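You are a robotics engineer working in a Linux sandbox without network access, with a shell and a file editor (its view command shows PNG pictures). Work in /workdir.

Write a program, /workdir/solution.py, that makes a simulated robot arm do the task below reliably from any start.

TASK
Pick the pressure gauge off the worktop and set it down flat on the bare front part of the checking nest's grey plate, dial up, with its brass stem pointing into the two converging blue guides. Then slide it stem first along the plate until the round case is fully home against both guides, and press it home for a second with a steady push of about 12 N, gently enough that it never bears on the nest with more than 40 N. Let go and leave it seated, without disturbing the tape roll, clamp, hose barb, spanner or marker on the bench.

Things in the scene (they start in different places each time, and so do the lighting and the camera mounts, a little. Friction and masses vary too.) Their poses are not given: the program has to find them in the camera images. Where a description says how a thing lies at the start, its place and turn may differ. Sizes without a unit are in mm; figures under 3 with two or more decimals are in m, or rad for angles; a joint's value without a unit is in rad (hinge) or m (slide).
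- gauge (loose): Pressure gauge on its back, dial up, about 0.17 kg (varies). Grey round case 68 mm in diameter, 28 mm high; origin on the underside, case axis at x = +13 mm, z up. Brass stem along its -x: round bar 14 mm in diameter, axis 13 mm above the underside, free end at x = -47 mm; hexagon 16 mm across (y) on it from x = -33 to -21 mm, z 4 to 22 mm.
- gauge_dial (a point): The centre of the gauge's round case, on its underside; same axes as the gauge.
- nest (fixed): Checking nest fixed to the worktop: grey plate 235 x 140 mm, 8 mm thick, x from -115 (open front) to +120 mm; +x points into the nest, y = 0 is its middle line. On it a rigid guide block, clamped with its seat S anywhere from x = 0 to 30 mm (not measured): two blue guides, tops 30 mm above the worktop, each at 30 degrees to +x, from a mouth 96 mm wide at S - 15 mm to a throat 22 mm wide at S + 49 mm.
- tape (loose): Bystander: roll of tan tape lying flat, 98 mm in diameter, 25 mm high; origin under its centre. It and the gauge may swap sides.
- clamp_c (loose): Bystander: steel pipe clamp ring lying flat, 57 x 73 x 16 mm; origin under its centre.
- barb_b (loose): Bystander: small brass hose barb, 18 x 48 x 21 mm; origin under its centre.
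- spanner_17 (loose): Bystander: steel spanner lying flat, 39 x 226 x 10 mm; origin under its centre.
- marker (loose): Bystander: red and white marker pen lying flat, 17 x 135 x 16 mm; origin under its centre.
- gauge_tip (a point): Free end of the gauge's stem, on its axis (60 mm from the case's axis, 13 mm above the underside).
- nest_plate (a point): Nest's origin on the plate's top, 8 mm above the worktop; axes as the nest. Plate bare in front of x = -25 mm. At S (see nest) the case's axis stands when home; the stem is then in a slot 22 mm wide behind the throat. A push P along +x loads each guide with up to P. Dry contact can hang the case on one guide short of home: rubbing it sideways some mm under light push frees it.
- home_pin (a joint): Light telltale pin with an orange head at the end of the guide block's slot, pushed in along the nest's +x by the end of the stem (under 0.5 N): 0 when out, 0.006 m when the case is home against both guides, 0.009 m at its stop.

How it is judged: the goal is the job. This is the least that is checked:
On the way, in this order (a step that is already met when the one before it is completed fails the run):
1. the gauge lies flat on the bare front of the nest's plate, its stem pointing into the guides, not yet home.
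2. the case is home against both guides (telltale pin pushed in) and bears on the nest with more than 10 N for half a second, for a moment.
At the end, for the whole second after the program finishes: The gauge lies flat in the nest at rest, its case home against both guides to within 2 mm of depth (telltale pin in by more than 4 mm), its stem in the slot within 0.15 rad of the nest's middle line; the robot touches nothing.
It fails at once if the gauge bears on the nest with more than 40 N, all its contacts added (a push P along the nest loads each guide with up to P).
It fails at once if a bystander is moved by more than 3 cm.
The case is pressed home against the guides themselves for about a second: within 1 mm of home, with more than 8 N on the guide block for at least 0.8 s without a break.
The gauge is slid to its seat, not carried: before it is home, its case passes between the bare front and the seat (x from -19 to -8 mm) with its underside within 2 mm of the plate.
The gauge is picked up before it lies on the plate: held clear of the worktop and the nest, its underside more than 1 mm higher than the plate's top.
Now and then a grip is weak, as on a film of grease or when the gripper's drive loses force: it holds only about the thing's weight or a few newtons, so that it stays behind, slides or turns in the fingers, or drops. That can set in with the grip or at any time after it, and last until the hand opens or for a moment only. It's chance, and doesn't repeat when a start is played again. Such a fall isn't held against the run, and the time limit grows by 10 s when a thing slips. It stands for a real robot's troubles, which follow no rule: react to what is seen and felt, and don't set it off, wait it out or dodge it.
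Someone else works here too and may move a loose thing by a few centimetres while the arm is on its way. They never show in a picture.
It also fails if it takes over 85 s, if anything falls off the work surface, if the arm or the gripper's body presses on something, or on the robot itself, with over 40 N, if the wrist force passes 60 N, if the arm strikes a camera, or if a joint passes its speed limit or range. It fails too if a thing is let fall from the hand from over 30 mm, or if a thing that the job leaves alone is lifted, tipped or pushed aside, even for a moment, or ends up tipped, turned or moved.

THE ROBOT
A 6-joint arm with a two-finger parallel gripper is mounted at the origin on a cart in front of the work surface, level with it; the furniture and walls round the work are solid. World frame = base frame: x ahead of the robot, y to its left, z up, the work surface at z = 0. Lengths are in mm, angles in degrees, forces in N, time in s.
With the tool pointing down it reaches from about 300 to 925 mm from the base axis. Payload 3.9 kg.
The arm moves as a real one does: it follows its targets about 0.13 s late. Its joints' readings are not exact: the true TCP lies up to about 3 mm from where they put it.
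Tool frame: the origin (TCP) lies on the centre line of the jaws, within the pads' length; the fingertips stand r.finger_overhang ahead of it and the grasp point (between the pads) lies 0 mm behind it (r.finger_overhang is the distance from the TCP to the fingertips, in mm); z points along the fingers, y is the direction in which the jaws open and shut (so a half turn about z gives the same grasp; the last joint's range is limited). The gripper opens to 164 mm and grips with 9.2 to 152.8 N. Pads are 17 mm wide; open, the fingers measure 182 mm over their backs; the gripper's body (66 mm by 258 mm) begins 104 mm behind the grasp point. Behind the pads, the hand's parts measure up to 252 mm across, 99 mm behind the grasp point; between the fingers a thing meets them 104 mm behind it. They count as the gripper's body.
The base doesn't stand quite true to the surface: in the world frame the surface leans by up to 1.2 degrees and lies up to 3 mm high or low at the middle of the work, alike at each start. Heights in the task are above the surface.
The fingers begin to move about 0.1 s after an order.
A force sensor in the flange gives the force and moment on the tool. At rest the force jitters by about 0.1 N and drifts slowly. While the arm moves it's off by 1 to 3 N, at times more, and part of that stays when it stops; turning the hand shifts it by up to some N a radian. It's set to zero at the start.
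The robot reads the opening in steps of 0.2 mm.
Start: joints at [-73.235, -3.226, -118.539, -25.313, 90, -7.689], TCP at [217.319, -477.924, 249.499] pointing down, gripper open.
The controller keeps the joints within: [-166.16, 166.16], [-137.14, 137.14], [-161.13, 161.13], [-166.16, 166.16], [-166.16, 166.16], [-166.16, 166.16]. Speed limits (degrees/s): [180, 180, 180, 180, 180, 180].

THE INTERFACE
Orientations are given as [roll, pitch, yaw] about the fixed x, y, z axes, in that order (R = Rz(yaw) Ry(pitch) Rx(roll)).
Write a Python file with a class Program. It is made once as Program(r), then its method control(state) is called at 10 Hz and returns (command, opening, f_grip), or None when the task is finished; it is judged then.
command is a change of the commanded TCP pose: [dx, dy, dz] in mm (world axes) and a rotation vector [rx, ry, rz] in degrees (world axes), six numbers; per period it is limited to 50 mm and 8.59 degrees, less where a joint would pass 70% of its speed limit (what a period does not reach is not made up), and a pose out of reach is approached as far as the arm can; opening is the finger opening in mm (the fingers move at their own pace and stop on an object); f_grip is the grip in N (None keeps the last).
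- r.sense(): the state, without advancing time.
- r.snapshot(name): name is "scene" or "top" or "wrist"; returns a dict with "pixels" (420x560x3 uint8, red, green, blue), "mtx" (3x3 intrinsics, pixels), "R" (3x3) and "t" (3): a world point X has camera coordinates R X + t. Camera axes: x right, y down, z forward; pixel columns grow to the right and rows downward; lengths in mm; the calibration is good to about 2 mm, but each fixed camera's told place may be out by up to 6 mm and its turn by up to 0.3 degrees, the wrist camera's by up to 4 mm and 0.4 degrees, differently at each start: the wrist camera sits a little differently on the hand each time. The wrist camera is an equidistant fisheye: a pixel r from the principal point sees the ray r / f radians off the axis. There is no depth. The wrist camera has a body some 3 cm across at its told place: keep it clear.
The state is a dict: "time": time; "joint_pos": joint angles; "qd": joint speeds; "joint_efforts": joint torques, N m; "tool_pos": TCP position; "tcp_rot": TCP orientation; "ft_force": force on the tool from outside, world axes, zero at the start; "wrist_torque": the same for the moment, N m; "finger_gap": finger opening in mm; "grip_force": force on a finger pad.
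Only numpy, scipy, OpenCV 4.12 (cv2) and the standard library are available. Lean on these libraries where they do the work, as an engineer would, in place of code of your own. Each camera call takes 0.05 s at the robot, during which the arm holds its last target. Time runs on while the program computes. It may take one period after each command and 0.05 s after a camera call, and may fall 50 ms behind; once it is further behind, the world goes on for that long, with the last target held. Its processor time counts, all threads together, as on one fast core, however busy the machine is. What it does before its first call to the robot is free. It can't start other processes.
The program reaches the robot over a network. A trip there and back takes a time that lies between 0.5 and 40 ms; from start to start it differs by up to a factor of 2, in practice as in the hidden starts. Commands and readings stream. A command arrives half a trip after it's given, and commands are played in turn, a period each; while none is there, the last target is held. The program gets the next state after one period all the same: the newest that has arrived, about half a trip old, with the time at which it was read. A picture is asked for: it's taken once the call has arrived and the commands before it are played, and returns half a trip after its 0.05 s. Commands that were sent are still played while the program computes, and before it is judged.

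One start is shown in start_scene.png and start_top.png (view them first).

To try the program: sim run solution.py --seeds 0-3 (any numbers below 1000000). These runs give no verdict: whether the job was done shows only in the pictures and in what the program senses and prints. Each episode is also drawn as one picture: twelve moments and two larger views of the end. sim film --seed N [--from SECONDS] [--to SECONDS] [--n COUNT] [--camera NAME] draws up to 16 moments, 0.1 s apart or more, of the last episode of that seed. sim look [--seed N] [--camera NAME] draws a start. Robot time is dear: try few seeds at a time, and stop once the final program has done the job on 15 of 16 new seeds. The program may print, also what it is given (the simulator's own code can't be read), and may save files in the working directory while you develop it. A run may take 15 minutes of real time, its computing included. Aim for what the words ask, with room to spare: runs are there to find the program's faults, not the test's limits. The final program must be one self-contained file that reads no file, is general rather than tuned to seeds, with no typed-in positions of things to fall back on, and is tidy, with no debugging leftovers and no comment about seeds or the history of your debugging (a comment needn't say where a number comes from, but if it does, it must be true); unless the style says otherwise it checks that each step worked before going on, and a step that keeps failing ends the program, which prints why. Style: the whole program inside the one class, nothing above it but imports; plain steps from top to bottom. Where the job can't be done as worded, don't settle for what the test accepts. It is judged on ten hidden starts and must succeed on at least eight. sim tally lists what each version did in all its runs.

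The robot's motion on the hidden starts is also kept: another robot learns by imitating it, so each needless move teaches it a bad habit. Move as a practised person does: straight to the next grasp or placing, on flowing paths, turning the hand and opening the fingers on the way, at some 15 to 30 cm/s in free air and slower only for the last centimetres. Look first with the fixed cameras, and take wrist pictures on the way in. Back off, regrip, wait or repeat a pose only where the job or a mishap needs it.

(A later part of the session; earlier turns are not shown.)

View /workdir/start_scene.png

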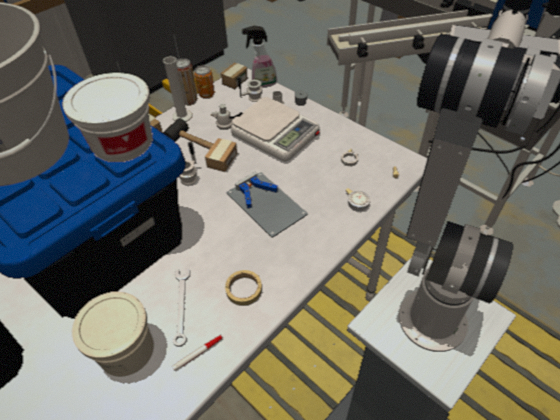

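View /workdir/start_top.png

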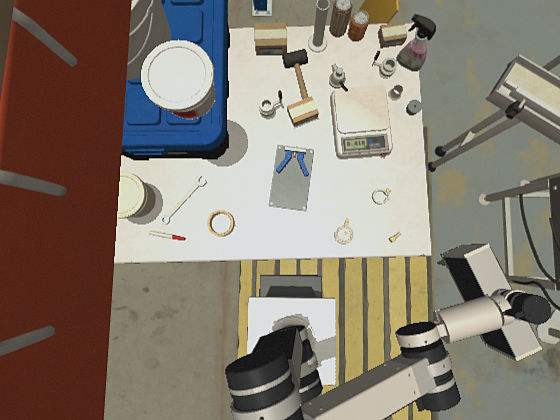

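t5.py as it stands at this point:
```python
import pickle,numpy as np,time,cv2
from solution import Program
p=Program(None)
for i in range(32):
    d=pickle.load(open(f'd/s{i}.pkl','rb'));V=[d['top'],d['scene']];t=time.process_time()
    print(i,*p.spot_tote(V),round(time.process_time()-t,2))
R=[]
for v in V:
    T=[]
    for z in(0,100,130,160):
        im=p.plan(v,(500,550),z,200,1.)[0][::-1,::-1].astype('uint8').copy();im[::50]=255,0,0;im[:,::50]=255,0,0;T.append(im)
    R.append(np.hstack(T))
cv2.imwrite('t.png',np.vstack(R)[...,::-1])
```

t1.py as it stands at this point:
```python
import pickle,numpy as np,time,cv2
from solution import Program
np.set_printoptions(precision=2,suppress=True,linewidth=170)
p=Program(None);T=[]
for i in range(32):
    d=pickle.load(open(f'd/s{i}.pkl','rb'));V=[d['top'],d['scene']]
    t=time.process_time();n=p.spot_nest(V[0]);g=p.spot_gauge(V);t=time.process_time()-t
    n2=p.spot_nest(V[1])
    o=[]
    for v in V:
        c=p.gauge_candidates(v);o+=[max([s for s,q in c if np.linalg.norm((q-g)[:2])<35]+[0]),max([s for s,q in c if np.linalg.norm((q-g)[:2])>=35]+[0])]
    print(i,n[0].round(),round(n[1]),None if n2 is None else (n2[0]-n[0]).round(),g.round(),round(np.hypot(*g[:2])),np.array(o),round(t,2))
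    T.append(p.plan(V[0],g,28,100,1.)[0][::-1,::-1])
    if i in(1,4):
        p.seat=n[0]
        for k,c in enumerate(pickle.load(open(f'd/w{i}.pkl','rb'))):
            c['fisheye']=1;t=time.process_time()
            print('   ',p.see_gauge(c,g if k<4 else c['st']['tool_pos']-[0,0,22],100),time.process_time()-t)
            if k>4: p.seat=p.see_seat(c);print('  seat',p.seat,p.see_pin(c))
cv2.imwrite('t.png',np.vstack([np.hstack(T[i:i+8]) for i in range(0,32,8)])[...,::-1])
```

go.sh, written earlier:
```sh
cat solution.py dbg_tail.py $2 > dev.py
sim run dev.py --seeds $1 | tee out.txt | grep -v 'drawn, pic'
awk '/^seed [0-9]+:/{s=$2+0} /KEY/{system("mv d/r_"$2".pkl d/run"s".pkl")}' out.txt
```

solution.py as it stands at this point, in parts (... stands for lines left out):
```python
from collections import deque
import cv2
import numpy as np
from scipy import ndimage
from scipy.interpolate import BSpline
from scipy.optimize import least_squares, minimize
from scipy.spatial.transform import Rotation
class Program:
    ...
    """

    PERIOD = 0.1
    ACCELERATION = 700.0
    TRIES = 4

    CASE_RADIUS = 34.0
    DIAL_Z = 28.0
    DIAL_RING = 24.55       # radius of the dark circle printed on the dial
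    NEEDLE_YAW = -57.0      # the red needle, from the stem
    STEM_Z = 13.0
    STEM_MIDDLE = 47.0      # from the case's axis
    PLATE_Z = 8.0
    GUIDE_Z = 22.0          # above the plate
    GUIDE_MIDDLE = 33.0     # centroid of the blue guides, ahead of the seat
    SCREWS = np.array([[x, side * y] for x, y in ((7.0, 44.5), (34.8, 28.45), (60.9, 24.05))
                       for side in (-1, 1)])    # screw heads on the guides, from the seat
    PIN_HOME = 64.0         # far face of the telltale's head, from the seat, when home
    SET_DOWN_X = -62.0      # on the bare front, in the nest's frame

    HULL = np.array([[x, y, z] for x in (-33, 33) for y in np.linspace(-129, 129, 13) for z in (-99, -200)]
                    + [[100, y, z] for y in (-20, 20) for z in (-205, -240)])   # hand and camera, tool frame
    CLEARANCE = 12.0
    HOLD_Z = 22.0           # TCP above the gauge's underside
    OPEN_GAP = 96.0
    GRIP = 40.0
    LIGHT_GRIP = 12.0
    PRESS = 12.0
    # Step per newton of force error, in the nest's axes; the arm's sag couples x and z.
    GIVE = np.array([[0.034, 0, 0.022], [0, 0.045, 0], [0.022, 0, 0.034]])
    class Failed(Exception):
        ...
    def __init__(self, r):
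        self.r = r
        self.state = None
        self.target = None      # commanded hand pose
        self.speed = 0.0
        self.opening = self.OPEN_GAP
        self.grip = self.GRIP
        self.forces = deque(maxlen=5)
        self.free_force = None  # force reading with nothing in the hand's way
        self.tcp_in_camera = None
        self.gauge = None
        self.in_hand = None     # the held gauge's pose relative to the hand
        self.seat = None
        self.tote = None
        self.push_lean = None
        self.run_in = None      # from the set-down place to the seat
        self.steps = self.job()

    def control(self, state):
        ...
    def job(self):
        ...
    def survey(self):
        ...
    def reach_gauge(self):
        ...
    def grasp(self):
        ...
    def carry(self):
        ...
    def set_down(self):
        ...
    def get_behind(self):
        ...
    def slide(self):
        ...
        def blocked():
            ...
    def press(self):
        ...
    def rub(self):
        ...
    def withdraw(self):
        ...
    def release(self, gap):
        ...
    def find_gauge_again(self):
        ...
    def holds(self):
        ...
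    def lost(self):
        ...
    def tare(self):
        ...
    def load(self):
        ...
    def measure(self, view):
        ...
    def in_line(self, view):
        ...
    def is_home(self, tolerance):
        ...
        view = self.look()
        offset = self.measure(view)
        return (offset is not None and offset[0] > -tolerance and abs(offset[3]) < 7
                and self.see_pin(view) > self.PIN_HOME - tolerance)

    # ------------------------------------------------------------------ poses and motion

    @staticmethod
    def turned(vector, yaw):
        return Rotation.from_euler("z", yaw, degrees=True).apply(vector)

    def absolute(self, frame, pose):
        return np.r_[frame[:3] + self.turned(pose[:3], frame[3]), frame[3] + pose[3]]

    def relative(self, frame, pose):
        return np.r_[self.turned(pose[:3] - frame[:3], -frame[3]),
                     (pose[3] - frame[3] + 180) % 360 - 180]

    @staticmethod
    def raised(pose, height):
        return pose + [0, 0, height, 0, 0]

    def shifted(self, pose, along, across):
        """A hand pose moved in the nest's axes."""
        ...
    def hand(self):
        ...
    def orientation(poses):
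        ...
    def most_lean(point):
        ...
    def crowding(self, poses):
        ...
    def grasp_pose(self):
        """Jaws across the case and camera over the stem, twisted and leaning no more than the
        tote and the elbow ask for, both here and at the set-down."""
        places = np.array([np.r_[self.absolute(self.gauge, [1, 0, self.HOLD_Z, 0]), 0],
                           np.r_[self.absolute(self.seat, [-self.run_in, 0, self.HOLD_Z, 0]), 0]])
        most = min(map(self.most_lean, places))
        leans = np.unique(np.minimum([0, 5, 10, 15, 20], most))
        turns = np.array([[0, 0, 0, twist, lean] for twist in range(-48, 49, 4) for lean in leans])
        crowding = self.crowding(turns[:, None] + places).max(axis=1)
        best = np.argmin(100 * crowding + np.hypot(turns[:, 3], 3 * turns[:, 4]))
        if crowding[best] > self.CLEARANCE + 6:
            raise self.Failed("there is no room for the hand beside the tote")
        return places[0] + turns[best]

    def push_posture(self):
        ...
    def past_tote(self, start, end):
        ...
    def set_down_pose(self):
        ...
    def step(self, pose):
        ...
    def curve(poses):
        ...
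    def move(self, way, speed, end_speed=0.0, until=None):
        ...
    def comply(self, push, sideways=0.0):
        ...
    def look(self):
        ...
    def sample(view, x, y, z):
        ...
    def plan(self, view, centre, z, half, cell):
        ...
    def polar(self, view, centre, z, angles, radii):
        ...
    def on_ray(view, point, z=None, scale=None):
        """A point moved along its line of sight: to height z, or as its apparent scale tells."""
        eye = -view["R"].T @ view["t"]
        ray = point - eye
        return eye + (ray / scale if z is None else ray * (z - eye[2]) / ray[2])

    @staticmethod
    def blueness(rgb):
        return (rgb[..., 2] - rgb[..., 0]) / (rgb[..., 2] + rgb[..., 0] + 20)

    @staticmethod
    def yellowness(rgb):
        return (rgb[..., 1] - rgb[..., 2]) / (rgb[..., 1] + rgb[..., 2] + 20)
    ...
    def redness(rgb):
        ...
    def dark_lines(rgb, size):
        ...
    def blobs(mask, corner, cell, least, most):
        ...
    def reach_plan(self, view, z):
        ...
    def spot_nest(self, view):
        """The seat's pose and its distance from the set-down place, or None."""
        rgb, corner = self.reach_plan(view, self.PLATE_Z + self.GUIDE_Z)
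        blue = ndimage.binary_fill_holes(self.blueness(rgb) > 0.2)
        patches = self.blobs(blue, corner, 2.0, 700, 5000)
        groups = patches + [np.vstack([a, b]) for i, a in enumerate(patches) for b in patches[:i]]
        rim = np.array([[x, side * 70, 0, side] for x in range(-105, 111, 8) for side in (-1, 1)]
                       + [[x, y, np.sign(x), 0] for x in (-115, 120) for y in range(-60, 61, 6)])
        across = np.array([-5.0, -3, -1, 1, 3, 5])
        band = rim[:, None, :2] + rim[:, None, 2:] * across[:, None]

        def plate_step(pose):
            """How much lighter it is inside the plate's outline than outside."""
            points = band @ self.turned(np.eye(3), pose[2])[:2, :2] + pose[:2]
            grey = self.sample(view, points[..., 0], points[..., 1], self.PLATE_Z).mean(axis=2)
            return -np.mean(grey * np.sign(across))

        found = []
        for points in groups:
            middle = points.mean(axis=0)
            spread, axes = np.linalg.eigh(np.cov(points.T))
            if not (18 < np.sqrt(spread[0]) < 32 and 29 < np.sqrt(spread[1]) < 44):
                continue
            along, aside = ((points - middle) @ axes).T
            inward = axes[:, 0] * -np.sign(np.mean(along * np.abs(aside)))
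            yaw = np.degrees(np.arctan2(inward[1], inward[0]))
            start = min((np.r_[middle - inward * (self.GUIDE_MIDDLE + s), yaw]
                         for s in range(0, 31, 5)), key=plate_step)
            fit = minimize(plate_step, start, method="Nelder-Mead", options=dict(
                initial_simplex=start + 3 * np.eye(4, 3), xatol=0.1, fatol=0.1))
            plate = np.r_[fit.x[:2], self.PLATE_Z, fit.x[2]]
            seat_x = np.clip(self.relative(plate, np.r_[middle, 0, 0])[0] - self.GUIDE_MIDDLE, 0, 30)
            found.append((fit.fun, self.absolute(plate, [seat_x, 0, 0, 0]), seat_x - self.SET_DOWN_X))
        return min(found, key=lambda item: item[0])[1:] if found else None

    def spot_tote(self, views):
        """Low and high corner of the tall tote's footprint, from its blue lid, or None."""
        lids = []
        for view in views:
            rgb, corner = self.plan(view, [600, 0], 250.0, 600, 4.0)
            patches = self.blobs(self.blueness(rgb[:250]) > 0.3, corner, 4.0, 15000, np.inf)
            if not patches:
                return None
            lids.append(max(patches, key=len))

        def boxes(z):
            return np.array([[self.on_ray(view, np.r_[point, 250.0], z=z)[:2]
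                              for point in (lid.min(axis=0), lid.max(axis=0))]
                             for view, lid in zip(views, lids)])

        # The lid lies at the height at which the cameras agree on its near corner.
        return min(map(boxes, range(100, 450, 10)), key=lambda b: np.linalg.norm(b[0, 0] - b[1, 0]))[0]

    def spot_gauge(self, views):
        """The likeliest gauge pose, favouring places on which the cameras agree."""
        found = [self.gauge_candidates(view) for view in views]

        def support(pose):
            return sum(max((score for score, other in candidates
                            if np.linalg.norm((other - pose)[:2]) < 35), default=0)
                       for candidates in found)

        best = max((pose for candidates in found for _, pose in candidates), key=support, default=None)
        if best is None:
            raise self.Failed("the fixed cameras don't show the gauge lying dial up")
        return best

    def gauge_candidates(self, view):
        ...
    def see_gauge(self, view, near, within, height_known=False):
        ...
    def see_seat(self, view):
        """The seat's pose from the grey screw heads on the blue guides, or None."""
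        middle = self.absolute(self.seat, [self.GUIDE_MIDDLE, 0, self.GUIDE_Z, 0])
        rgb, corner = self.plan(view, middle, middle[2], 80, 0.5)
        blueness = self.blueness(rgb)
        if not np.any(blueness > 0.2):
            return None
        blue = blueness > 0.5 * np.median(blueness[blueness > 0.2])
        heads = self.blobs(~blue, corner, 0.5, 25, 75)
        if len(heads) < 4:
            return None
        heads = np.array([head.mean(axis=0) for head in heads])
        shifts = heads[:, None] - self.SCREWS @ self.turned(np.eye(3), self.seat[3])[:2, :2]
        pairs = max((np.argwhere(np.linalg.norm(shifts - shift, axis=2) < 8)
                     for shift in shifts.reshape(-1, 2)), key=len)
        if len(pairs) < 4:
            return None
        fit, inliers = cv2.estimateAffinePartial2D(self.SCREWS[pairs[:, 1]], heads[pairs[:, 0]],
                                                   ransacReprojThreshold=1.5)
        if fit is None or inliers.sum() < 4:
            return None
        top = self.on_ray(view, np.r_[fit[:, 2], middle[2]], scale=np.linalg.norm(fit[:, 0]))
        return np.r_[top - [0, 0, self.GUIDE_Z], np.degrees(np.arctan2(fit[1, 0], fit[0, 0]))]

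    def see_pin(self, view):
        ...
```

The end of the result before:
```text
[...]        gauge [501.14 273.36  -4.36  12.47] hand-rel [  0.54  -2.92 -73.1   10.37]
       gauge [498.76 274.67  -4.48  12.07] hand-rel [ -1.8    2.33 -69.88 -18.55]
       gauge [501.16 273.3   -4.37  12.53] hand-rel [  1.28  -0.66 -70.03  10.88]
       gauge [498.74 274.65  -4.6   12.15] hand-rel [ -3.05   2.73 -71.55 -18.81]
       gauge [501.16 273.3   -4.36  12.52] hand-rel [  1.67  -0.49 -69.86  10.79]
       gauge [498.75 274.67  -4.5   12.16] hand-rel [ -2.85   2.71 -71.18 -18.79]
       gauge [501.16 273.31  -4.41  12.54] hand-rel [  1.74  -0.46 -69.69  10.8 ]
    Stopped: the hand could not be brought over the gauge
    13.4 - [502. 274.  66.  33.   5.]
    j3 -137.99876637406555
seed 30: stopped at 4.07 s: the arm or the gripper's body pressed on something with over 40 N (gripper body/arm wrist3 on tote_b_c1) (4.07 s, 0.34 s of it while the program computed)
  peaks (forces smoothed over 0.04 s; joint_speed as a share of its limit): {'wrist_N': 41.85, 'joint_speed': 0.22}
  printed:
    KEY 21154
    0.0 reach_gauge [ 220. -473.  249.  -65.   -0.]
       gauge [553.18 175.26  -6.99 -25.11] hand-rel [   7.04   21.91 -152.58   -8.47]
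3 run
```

```bash
cd /workdir; cat > t6.py <<'E'
import pickle,numpy as np,time,cv2
from solution import Program
p=Program(None);R=[]
for i in (4,19,21,30):
    d=pickle.load(open(f'd/s{i}.pkl','rb'));T=[]
    for v in [d['top'],d['scene']]:
        im=p.plan(v,(700,320),280,200,1.)[0][::-1,::-1].copy();b=p.blueness(cv2.blur(im,(5,5)))
        for m in (255*(im/255)**.6,cv2.cvtColor(np.clip(b*400+50,0,255),8)):
            m=m.astype('uint8');m[::100]=255,0,0;m[:,20::100]=255,0,0;T.append(m)
    R.append(np.hstack(T))
cv2.imwrite('t.png',np.vstack(R)[...,::-1])
E
python3 t6.py
```

View /workdir/t.png

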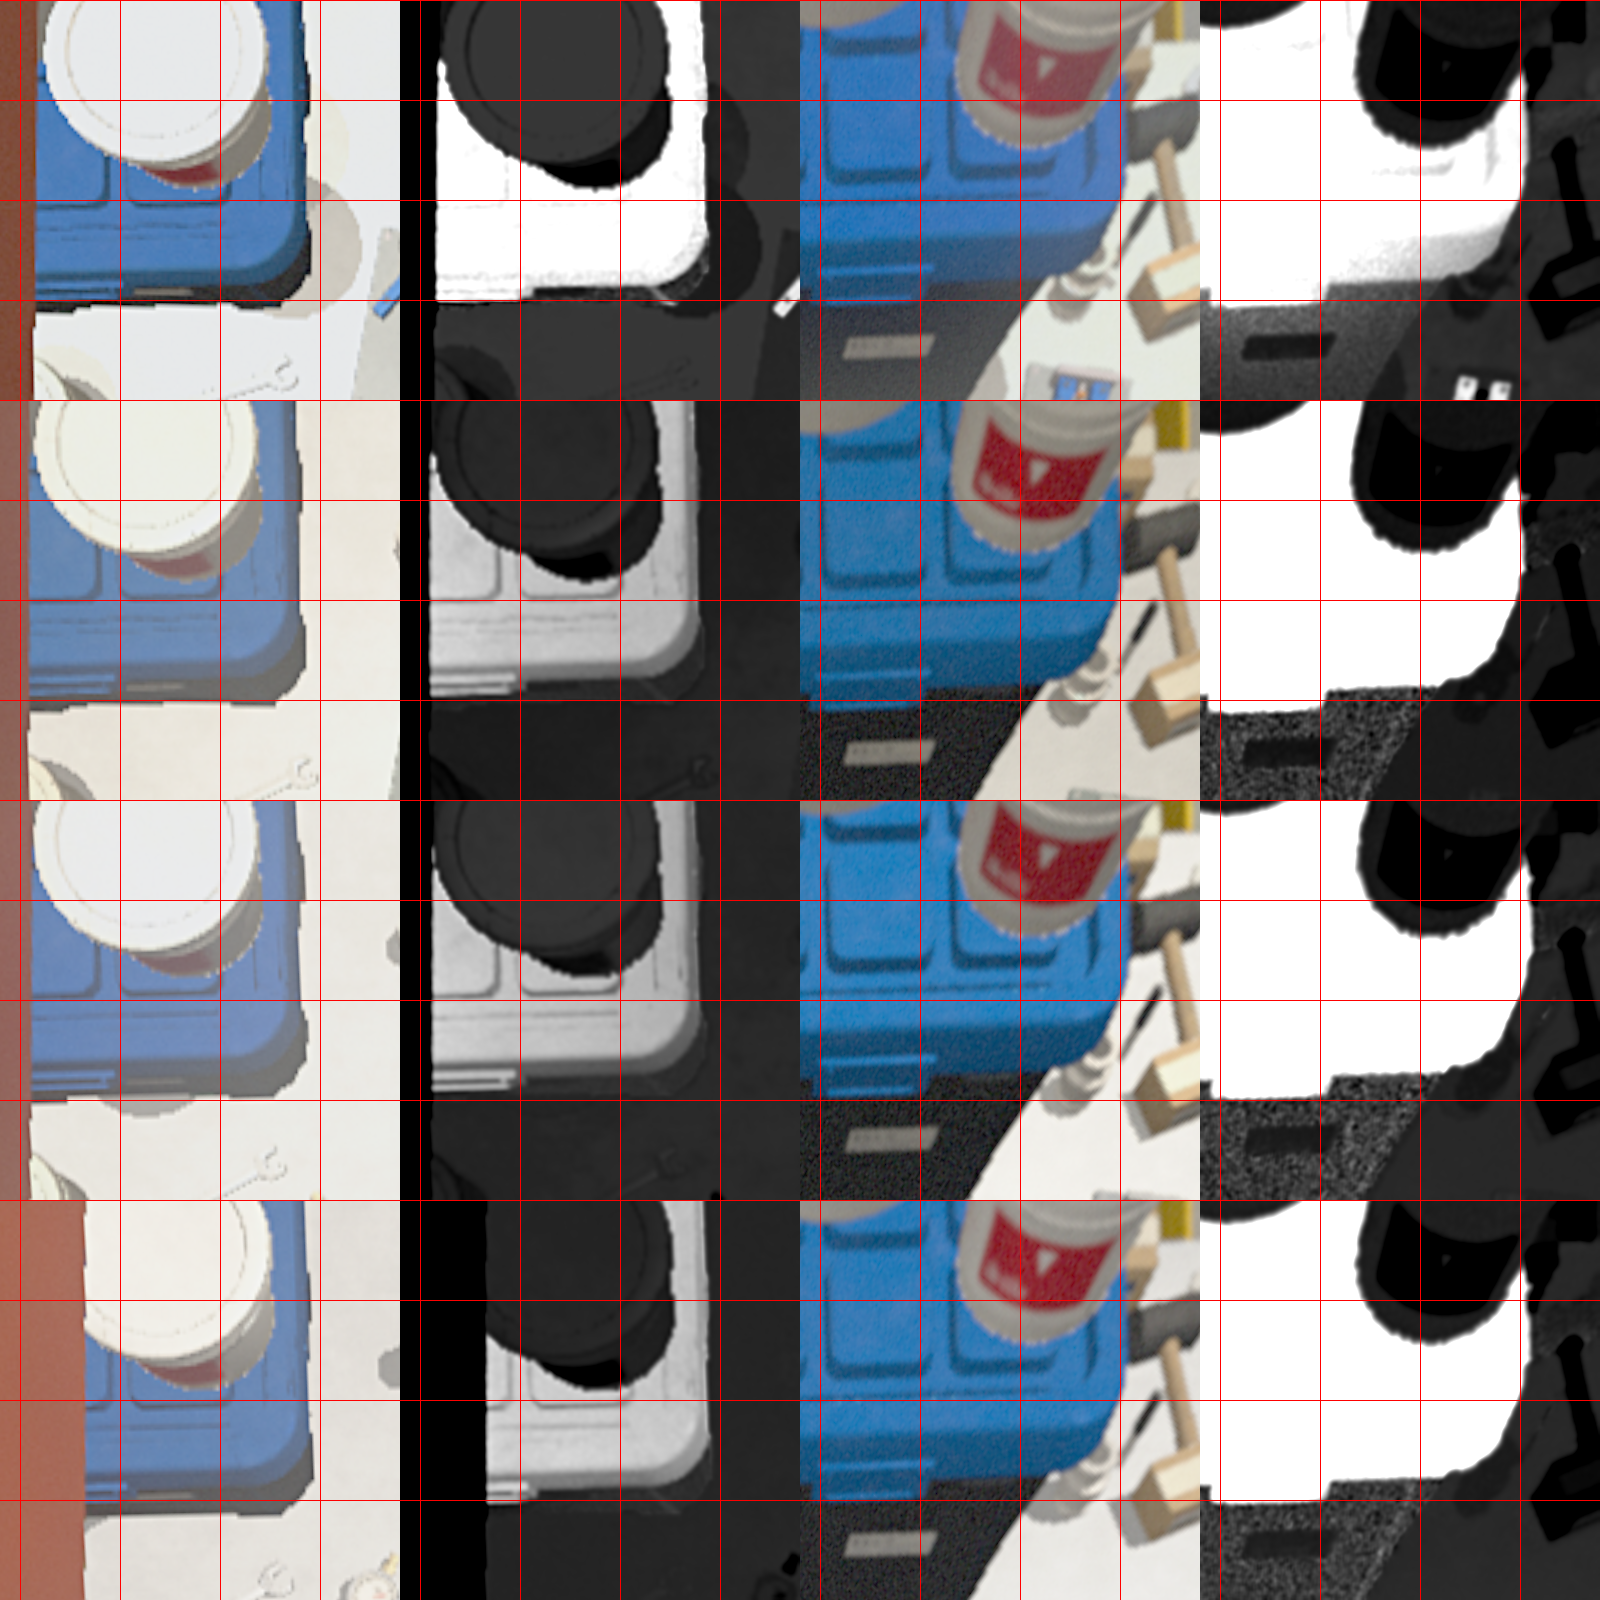

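```bash
cd /workdir; python3 - <<'E'
s=open('solution.py').read()
def rep(a,b):
    global s
    assert a in s,a
    s=s.replace(a,b)
def sub(a,b,t):
    global s
    i=s.index(a);j=s.index(b,i);s=s[:i]+t+s[j:]
rep('''            patches = self.blobs(self.blueness(rgb[:250]) > 0.3, corner, 4.0, 15000, np.inf)
''','''            blue = ndimage.binary_closing(self.blue_mask(rgb[:250], 0.4), np.ones((3, 3)))
            patches = self.blobs(ndimage.binary_opening(blue, np.ones((5, 5))), corner, 4.0, 15000, np.inf)
''')
rep("        return min(map(boxes, range(100, 450, 10)), key=lambda b: np.linalg.norm(b[0, 0] - b[1, 0]))[0]\n",
"""        both = min(map(boxes, range(100, 450, 10)), key=lambda b: np.linalg.norm(b[0, 0] - b[1, 0]))
        return both[:, 0].min(axis=0), both[:, 1].max(axis=0)
""")
sub("    def blueness","    @staticmethod",'''    def blue_mask(rgb, share):
        """Where the blueness passes a share of that of the blue things in the picture."""
        blueness = (rgb[..., 2] - rgb[..., 0]) / (rgb[..., 2] + rgb[..., 0] + 20)
        blue = blueness > 0.15
        return blueness > share * np.median(blueness[blue]) if blue.any() else blue

''')
rep("self.blueness(rgb) > 0.2)\n        patches","self.blue_mask(rgb, 0.4))\n        patches")
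sub("        blueness = self.blueness(rgb)","        if len(heads)","        heads = self.blobs(~self.blue_mask(rgb, 0.5), corner, 0.5, 25, 75)\n")
rep("DIAL_Z = 28.0","DIAL_Z = 27.2           # the dial's face, just below the rim")
rep('''        best = np.argmin(100 * crowding + np.hypot(turns[:, 3], 3 * turns[:, 4]))
''','''        change = turns - self.grasp_turn
        best = np.argmin(2 * crowding ** 2 + np.hypot(change[:, 3], 3 * change[:, 4]))
''')
rep("        return places[0] + turns[best]\n","        self.grasp_turn = turns[best]\n        return places[0] + self.grasp_turn\n")
rep("        self.push_lean = None\n","        self.grasp_turn = np.zeros(5)   # twist and lean of the grasp, as a change of pose\n        self.push_lean = None\n")
rep("np.minimum([0, 5, 10, 15, 20], most)","np.minimum(np.arange(0, 25, 4), most)")
open('solution.py','w').write(s)
E
python3 t5.py | awk '{printf "%s %d %d | ", $1, substr($2,2), $3}'; python3 t1.py 2>&1 | grep -v '^ ' | cut -c1-60 | paste - - -; bash go.sh 24,30,13,18
```

```text
0 588 193 | 1 579 205 | 2 588 200 | 3 588 198 | 4 585 199 | 5 587 196 | 6 593 199 | 7 588 193 | 8 585 201 | 9 592 194 | 10 586 199 | 11 580 199 | 12 580 201 | 13 583 195 | 14 587 203 | 15 582 195 | 16 584 201 | 17 587 202 | 18 584 198 | 19 580 201 | 20 586 187 | 21 583 200 | 22 584 197 | 23 592 192 | 24 574 209 | 25 575 195 | 26 588 201 | 27 584 203 | 28 577 206 | 29 585 196 | 30 588 198 | 31 587 198 | [ WARN:0@14.011] global loadsave.cpp:1063 imwrite_ Unsupport	0 [572.  -8.   8. -11.] 85 [-16.   5.   0.   0.] [501. 222. 	1 [643.  91.   8.  10.] 70 [-1.  1.  0.  0.] [ 398. -313.   
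2 [512.  71.   8. -10.] 78 [-15.  15.   0.   0.] [ 488. -324	3 [612.  25.   8.   2.] 63 [-1.  9.  0.  0.] [347. 262.   0.	4 [640. 109.   8. -10.] 80 [0. 6. 0. 1.] [376. 188.   0.  28
5 [563. 106.   8.  -5.] 62 [2. 6. 0. 1.] [400. 268.   0. -24	6 [507. -51.   8.   9.] 66 [6. 7. 0. 0.] [465. 314.   0.  12	7 [593.  48.   8.  -6.] 70 [-12.   7.   0.   0.] [ 421. -155
8 [615.  -7.   8.   6.] 86 [7. 3. 0. 0.] [391. 272.   0. -36	9 [530.  97.   8.   6.] 82 [-15.   8.   0.   0.] [ 448. -127	10 [528. -85.   8.  -8.] 76 [-3.  4.  0.  0.] [422. 217.   0
11 [577. -19.   8. -11.] 65 [-1.  5.  0.  1.] [430. 291.   0	12 [637. -14.   8.  -7.] 72 [ 11.   5.   0. -33.] [ 382. -19	13 [554. -56.   8.  -5.] 63 [-9.  1.  0.  0.] [574. 150.   0
14 [568.  60.   8.   8.] 79 [1. 5. 0. 0.] [ 546. -162.    0.	15 [538.   7.   8. -10.] 78 [-11.   2.   0.  -0.] [417. 196.	16 [490.  47.   8.  -3.] 79 [-3. 16.  0.  0.] [ 425. -209.  
17 [587.   7.   8.  -3.] 69 [4. 7. 0. 1.] [ 399. -307.    0.	18 [612. 100.   8. -10.] 89 [-7. -0.  0.  0.] [ 425. -321.  	19 [615.  69.   8. -10.] 70 [-15.   1.   0.   0.] [447. -97.
20 [511.   6.   8.   2.] 72 [-3.  3.  0.  0.] [ 452. -198.  	21 [611.  33.   8. -10.] 81 [-5. -2.  0.  0.] [490. 217.   0	22 [627.  56.   8.   3.] 75 [-13.  13.   0.   1.] [ 438. -15
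23 [600. -49.   8.  -9.] 79 [-11.   8.   0.   0.] [ 457. -19	24 [501. -64.   8.   0.] 78 [ 0. -1.  0.  0.] [521. 291.   0	25 [488. -42.   8.  -3.] 62 [-9.  3.  0. -0.] [462. 161.   0
26 [619.  23.   8.   5.] 84 [-5. 14.  0.  1.] [ 393. -257.  	27 [504.  67.   8.  -4.] 88 [-9. 13.  0. -0.] [ 554. -128.  	28 [552. -30.   8. -11.] 62 [-10.   5.   0.   0.] [360. 375.
29 [522.  24.   8.  -5.] 64 [ 5. -5.  0.  0.] [415. 180.   0	30 [501. -29.   8.   2.] 83 [ 3.  7.  0. -0.] [546. 169.   0	31 [510. -50.   8.  -1.] 83 [-5. -1.  0.  0.] [ 513. -199.  
seed 24: ran (1.77 s, 0.21 s of it while the program computed)
  peaks (forces smoothed over 0.04 s; joint_speed as a share of its limit): {'wrist_N': 0.04, 'joint_speed': 0.0}
  printed:
    KEY 44706
    Stopped: there is no room for the hand beside the tote
    0.0 - [ 217. -478.  249.  -66.   -0.]
    j3 -118.57595815057918
seed 30: ran (16.04 s, 0.39 s of it while the program computed)
  peaks (forces smoothed over 0.04 s; joint_speed as a share of its limit): {'wrist_N': 11.82, 'joint_speed': 0.29}
  printed:
    KEY 21154
    0.0 reach_gauge [ 220. -473.  249.  -65.   -0.]
       gauge [552.86 175.09  -6.18 -25.31] hand-rel [  11.14   15.48 -151.53  -24.49]
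       gauge [552.19 173.56  -5.06 -25.99] hand-rel [ -0.4    0.24 -82.98 -25.03]
    4.8 grasp [553. 173.  17.  -2.   3.]
    5.2 carry [553. 173.  20.  -2.   3.]
       gauge [422.05 -24.8   33.32   0.52] hand-rel [ -1.48   0.88 -21.16 -24.63]
    6.8 set_down [422. -32.  49.  26.   3.]
    7.9 get_behind [428. -31.  29.  27.   3.]
       off [-82.9   -0.9   -0.     0.53] dz -0.5 seat [509.67 -27.95   8.96   1.89] hand [-134.73   -1.22   21.92    0.61] pin 73.9
    9.2 slide [377. -34.  30.   2.  -4.]
       off [-42.53  -1.52  -0.    -0.45] dz -0.5 seat [510.52 -27.31   8.76   1.92] hand [-80.76  -2.53  22.29   0.04] pin 57.9
    11.3 press [472. -30.  31.   2.   6.]
       off [ 0.2   0.09  0.   -0.4 ] dz -0.5 seat [509.89 -27.11   8.11   1.89] hand [-37.47  -1.21  22.77   0.11] pin 63.9
    13.7 withdraw [474. -29.  32.   2.   6.]
       off [-0.26  0.06 -0.   -0.41] dz -0.5 seat [510.08 -26.85   9.06   1.9 ] hand [-63.98  -1.37  65.9    0.12] pin 63.7
    The gauge is seated.
    14.6 - [445. -30.  81.   2.   6.]
    j3 -155.11130760048496
seed 13: ran (15.37 s, 0.25 s of it while the program computed)
  peaks (forces smoothed over 0.04 s; joint_speed as a share of its limit): {'wrist_N': 12.2, 'joint_speed': 0.2}; upsets: ['gauge was moved 32 mm at 2.9 s']
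  printed:
    KEY 45584
    0.0 reach_gauge [ 220. -473.  249.  -65.    0.]
       gauge [553.79 120.8   -0.19  14.25] hand-rel [ -20.22  -15.8  -145.39   -0.7 ]
       gauge [553.51 120.51   0.93  14.6 ] hand-rel [ -3.83  -2.68 -74.98   0.09]
    5.0 grasp [554. 121.  23.  15.  12.]
    5.4 carry [554. 121.  26.  15.  12.]
       gauge [494.32 -43.53  31.82  -4.32] hand-rel [ -1.32  -1.72 -22.45   0.  ]
    6.7 set_down [493. -51.  48.  -6.  12.]
    7.8 get_behind [493. -52.  34.  -6.  12.]
       off [-62.39  -0.07   0.    -0.24] dz -0.7 seat [554.43 -60.46  12.72  -5.6 ] hand [-113.51    1.96   22.51   -0.08] pin 58.0
    8.7 slide [443. -47.  35.  -6.   7.]
       off [-41.74  -0.34  -0.    -1.33] dz -0.9 seat [554.35 -60.25  12.53  -5.65] hand [-81.93   1.44  22.5   -0.04] pin 58.0
    10.5 press [515. -55.  35.  -6.  10.]
       off [ 0.23  0.18 -0.   -0.67] dz -0.3 seat [554.36 -59.93  12.07  -5.73] hand [-39.11   1.53  23.27   0.03] pin 64.2
    13.0 withdraw [516. -54.  36.  -6.  10.]
       off [-0.2   0.17 -0.   -0.91] dz -0.6 seat [554.61 -60.05  12.52  -5.73] hand [-65.02   1.76  67.88   0.05] pin 64.0
    The gauge is seated.
    14.0 - [488. -51.  85.  -6.  10.]
    j3 -154.98284976799076
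seed 18: ran (15.13 s, 0.4 s of it while the program computed)
  peaks (forces smoothed over 0.04 s; joint_speed as a share of its limit): {'wrist_N': 12.7, 'joint_speed': 0.46}; upsets: ['gauge was moved 35 mm at 1.9 s']
  printed:
    KEY 46500
    0.0 reach_gauge [ 219. -476.  248.  -65.   -0.]
       gauge [ 454.27 -313.18    7.26    3.37] hand-rel [  32.47    9.67 -140.83    0.73]
       gauge [ 454.01 -313.34    8.02    3.21] hand-rel [  2.79   0.23 -75.33  -3.77]
    3.6 grasp [ 455. -313.   30.    7.    0.]
    4.0 carry [ 455. -313.   33.    7.    0.]
       gauge [521.98 103.39  32.75  -9.38] hand-rel [ -1.64   0.04 -22.18  -4.07]
    6.2 set_down [527. 113.  49.  -6.   0.]
    7.3 get_behind [529. 110.  32.  -6.   0.]
       off [-88.12   0.55   0.    -0.02] dz 0.0 seat [613.42  94.75   9.36  -9.79] hand [-141.08    0.26   23.17   -0.1 ] pin 58.0
    8.4 slide [476. 120.  32. -10.  15.]
       off [-44.32  -0.12  -0.     0.5 ] dz -0.5 seat [613.41  95.21   9.05  -9.74] hand [-82.64   0.11  23.27  -0.2 ] pin 58.1
    10.6 press [576. 102.  32. -10.  25.]
       off [-0.04  0.19 -0.    1.15] dz -0.3 seat [613.12  95.53   8.6   -9.79] hand [-37.1    0.03  24.3   -0.11] pin 64.3
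    12.7 withdraw [577. 102.  34. -10.  25.]
       off [-0.49  0.1  -0.    1.45] dz -0.3 seat [613.13  95.76   9.1   -9.8 ] hand [-63.44  -0.35  68.8   -0.16] pin 64.2
    The gauge is seated.
    13.7 - [548. 107.  83. -10.  25.]
    j3 -151.9764519133421
4 run
```

```bash
cd /workdir; python3 - <<'E'
s=open('solution.py').read()
def rep(a,b):
    global s
    assert a in s,a
    s=s.replace(a,b)
def sub(a,b,t):
    global s
    i=s.index(a);j=s.index(b,i);s=s[:i]+t+s[j:]
sub("    def spot_tote","    def spot_gauge",'''    def spot_tote(self, views):
        """Low and high corner of the tall tote's footprint, from its blue lid, or None."""
        level, lids = 250.0, []
        for view in views:
            rgb, corner = self.plan(view, [600, 0], level, 600, 4.0)
            blue = ndimage.binary_opening(self.blue_mask(rgb[:250], 0.45), np.ones((5, 5)))
            patches = self.blobs(blue, corner, 4.0, 15000, np.inf)
            if not patches:
                return None
            x, y = max(patches, key=len).T
            # The front edge is taken next to the corner, where the latch doesn't stick out.
            front = np.median([x[y == column].min() for column in np.unique(y)[15:40]])
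            lids.append(np.array([[front, y.min(), level], [x.max(), y.max(), level]]))

        def boxes(z):
            return np.array([[self.on_ray(view, point, z=z)[:2] for point in lid]
                             for view, lid in zip(views, lids)])

        # The lid lies at the height at which the cameras agree on its near corner.
        both = min(map(boxes, range(100, 450, 5)), key=lambda b: np.linalg.norm(b[0, 0] - b[1, 0]))
        return both[:, 0].min(axis=0), both[:, 1].max(axis=0)

''')
sub("    HULL =","    CLEARANCE",'''    # Outline of the gripper's body and of the wrist camera, in the tool frame.
    HULL = np.array([[x, y, z] for x in (-33, 33) for y in np.linspace(-129, 129, 19) for z in (-99, -200)]
                    + [[83 + 16 * np.cos(a), -4 + 16 * np.sin(a), -223] for a in np.arange(8) * np.pi / 4])
''')
rep("CLEARANCE = 12.0","CLEARANCE = 16.0")
open('solution.py','w').write(s)
E
python3 t5.py | awk '{printf "%s %d %d | ", $1, substr($2,2), $3}'
cat > t7.py <<'E'
import pickle,numpy as np,cv2
from solution import Program
p=Program(None);T=[]
for i in range(32):
    v=pickle.load(open(f'd/s{i}.pkl','rb'))['top'];S,_=p.spot_nest(v)
    rgb,c=p.reach_plan(v,30);m=p.blue_mask(rgb,.4);a,b=((S[:2]-c)/2).astype(int)
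    im=rgb.astype('uint8');k=im.copy();k[m]=255,0,0
    T.append(cv2.resize(np.vstack([q[a-15:a+50,b-50:b+50][::-1,::-1] for q in(im,k)]),None,fx=2,fy=2))
cv2.imwrite('t.png',np.vstack([np.hstack(T[i:i+8]) for i in range(0,32,8)])[...,::-1])
E
python3 t7.py
```

View /workdir/t.png

```text
0 606 198 | 1 601 205 | 2 615 204 | 3 610 201 | 4 606 204 | 5 608 206 | 6 610 205 | 7 609 202 | 8 606 207 | 9 610 200 | 10 607 205 | 11 597 205 | 12 607 211 | 13 605 198 | 14 604 212 | 15 605 195 | 16 610 205 | 17 609 205 | 18 602 204 | 19 607 201 | 20 599 196 | 21 610 200 | 22 606 200 | 23 610 198 | 24 600 209 | 25 592 200 | 26 605 207 | 27 611 203 | 28 602 209 | 29 602 202 | 30 610 201 | 31 614 213 |
```

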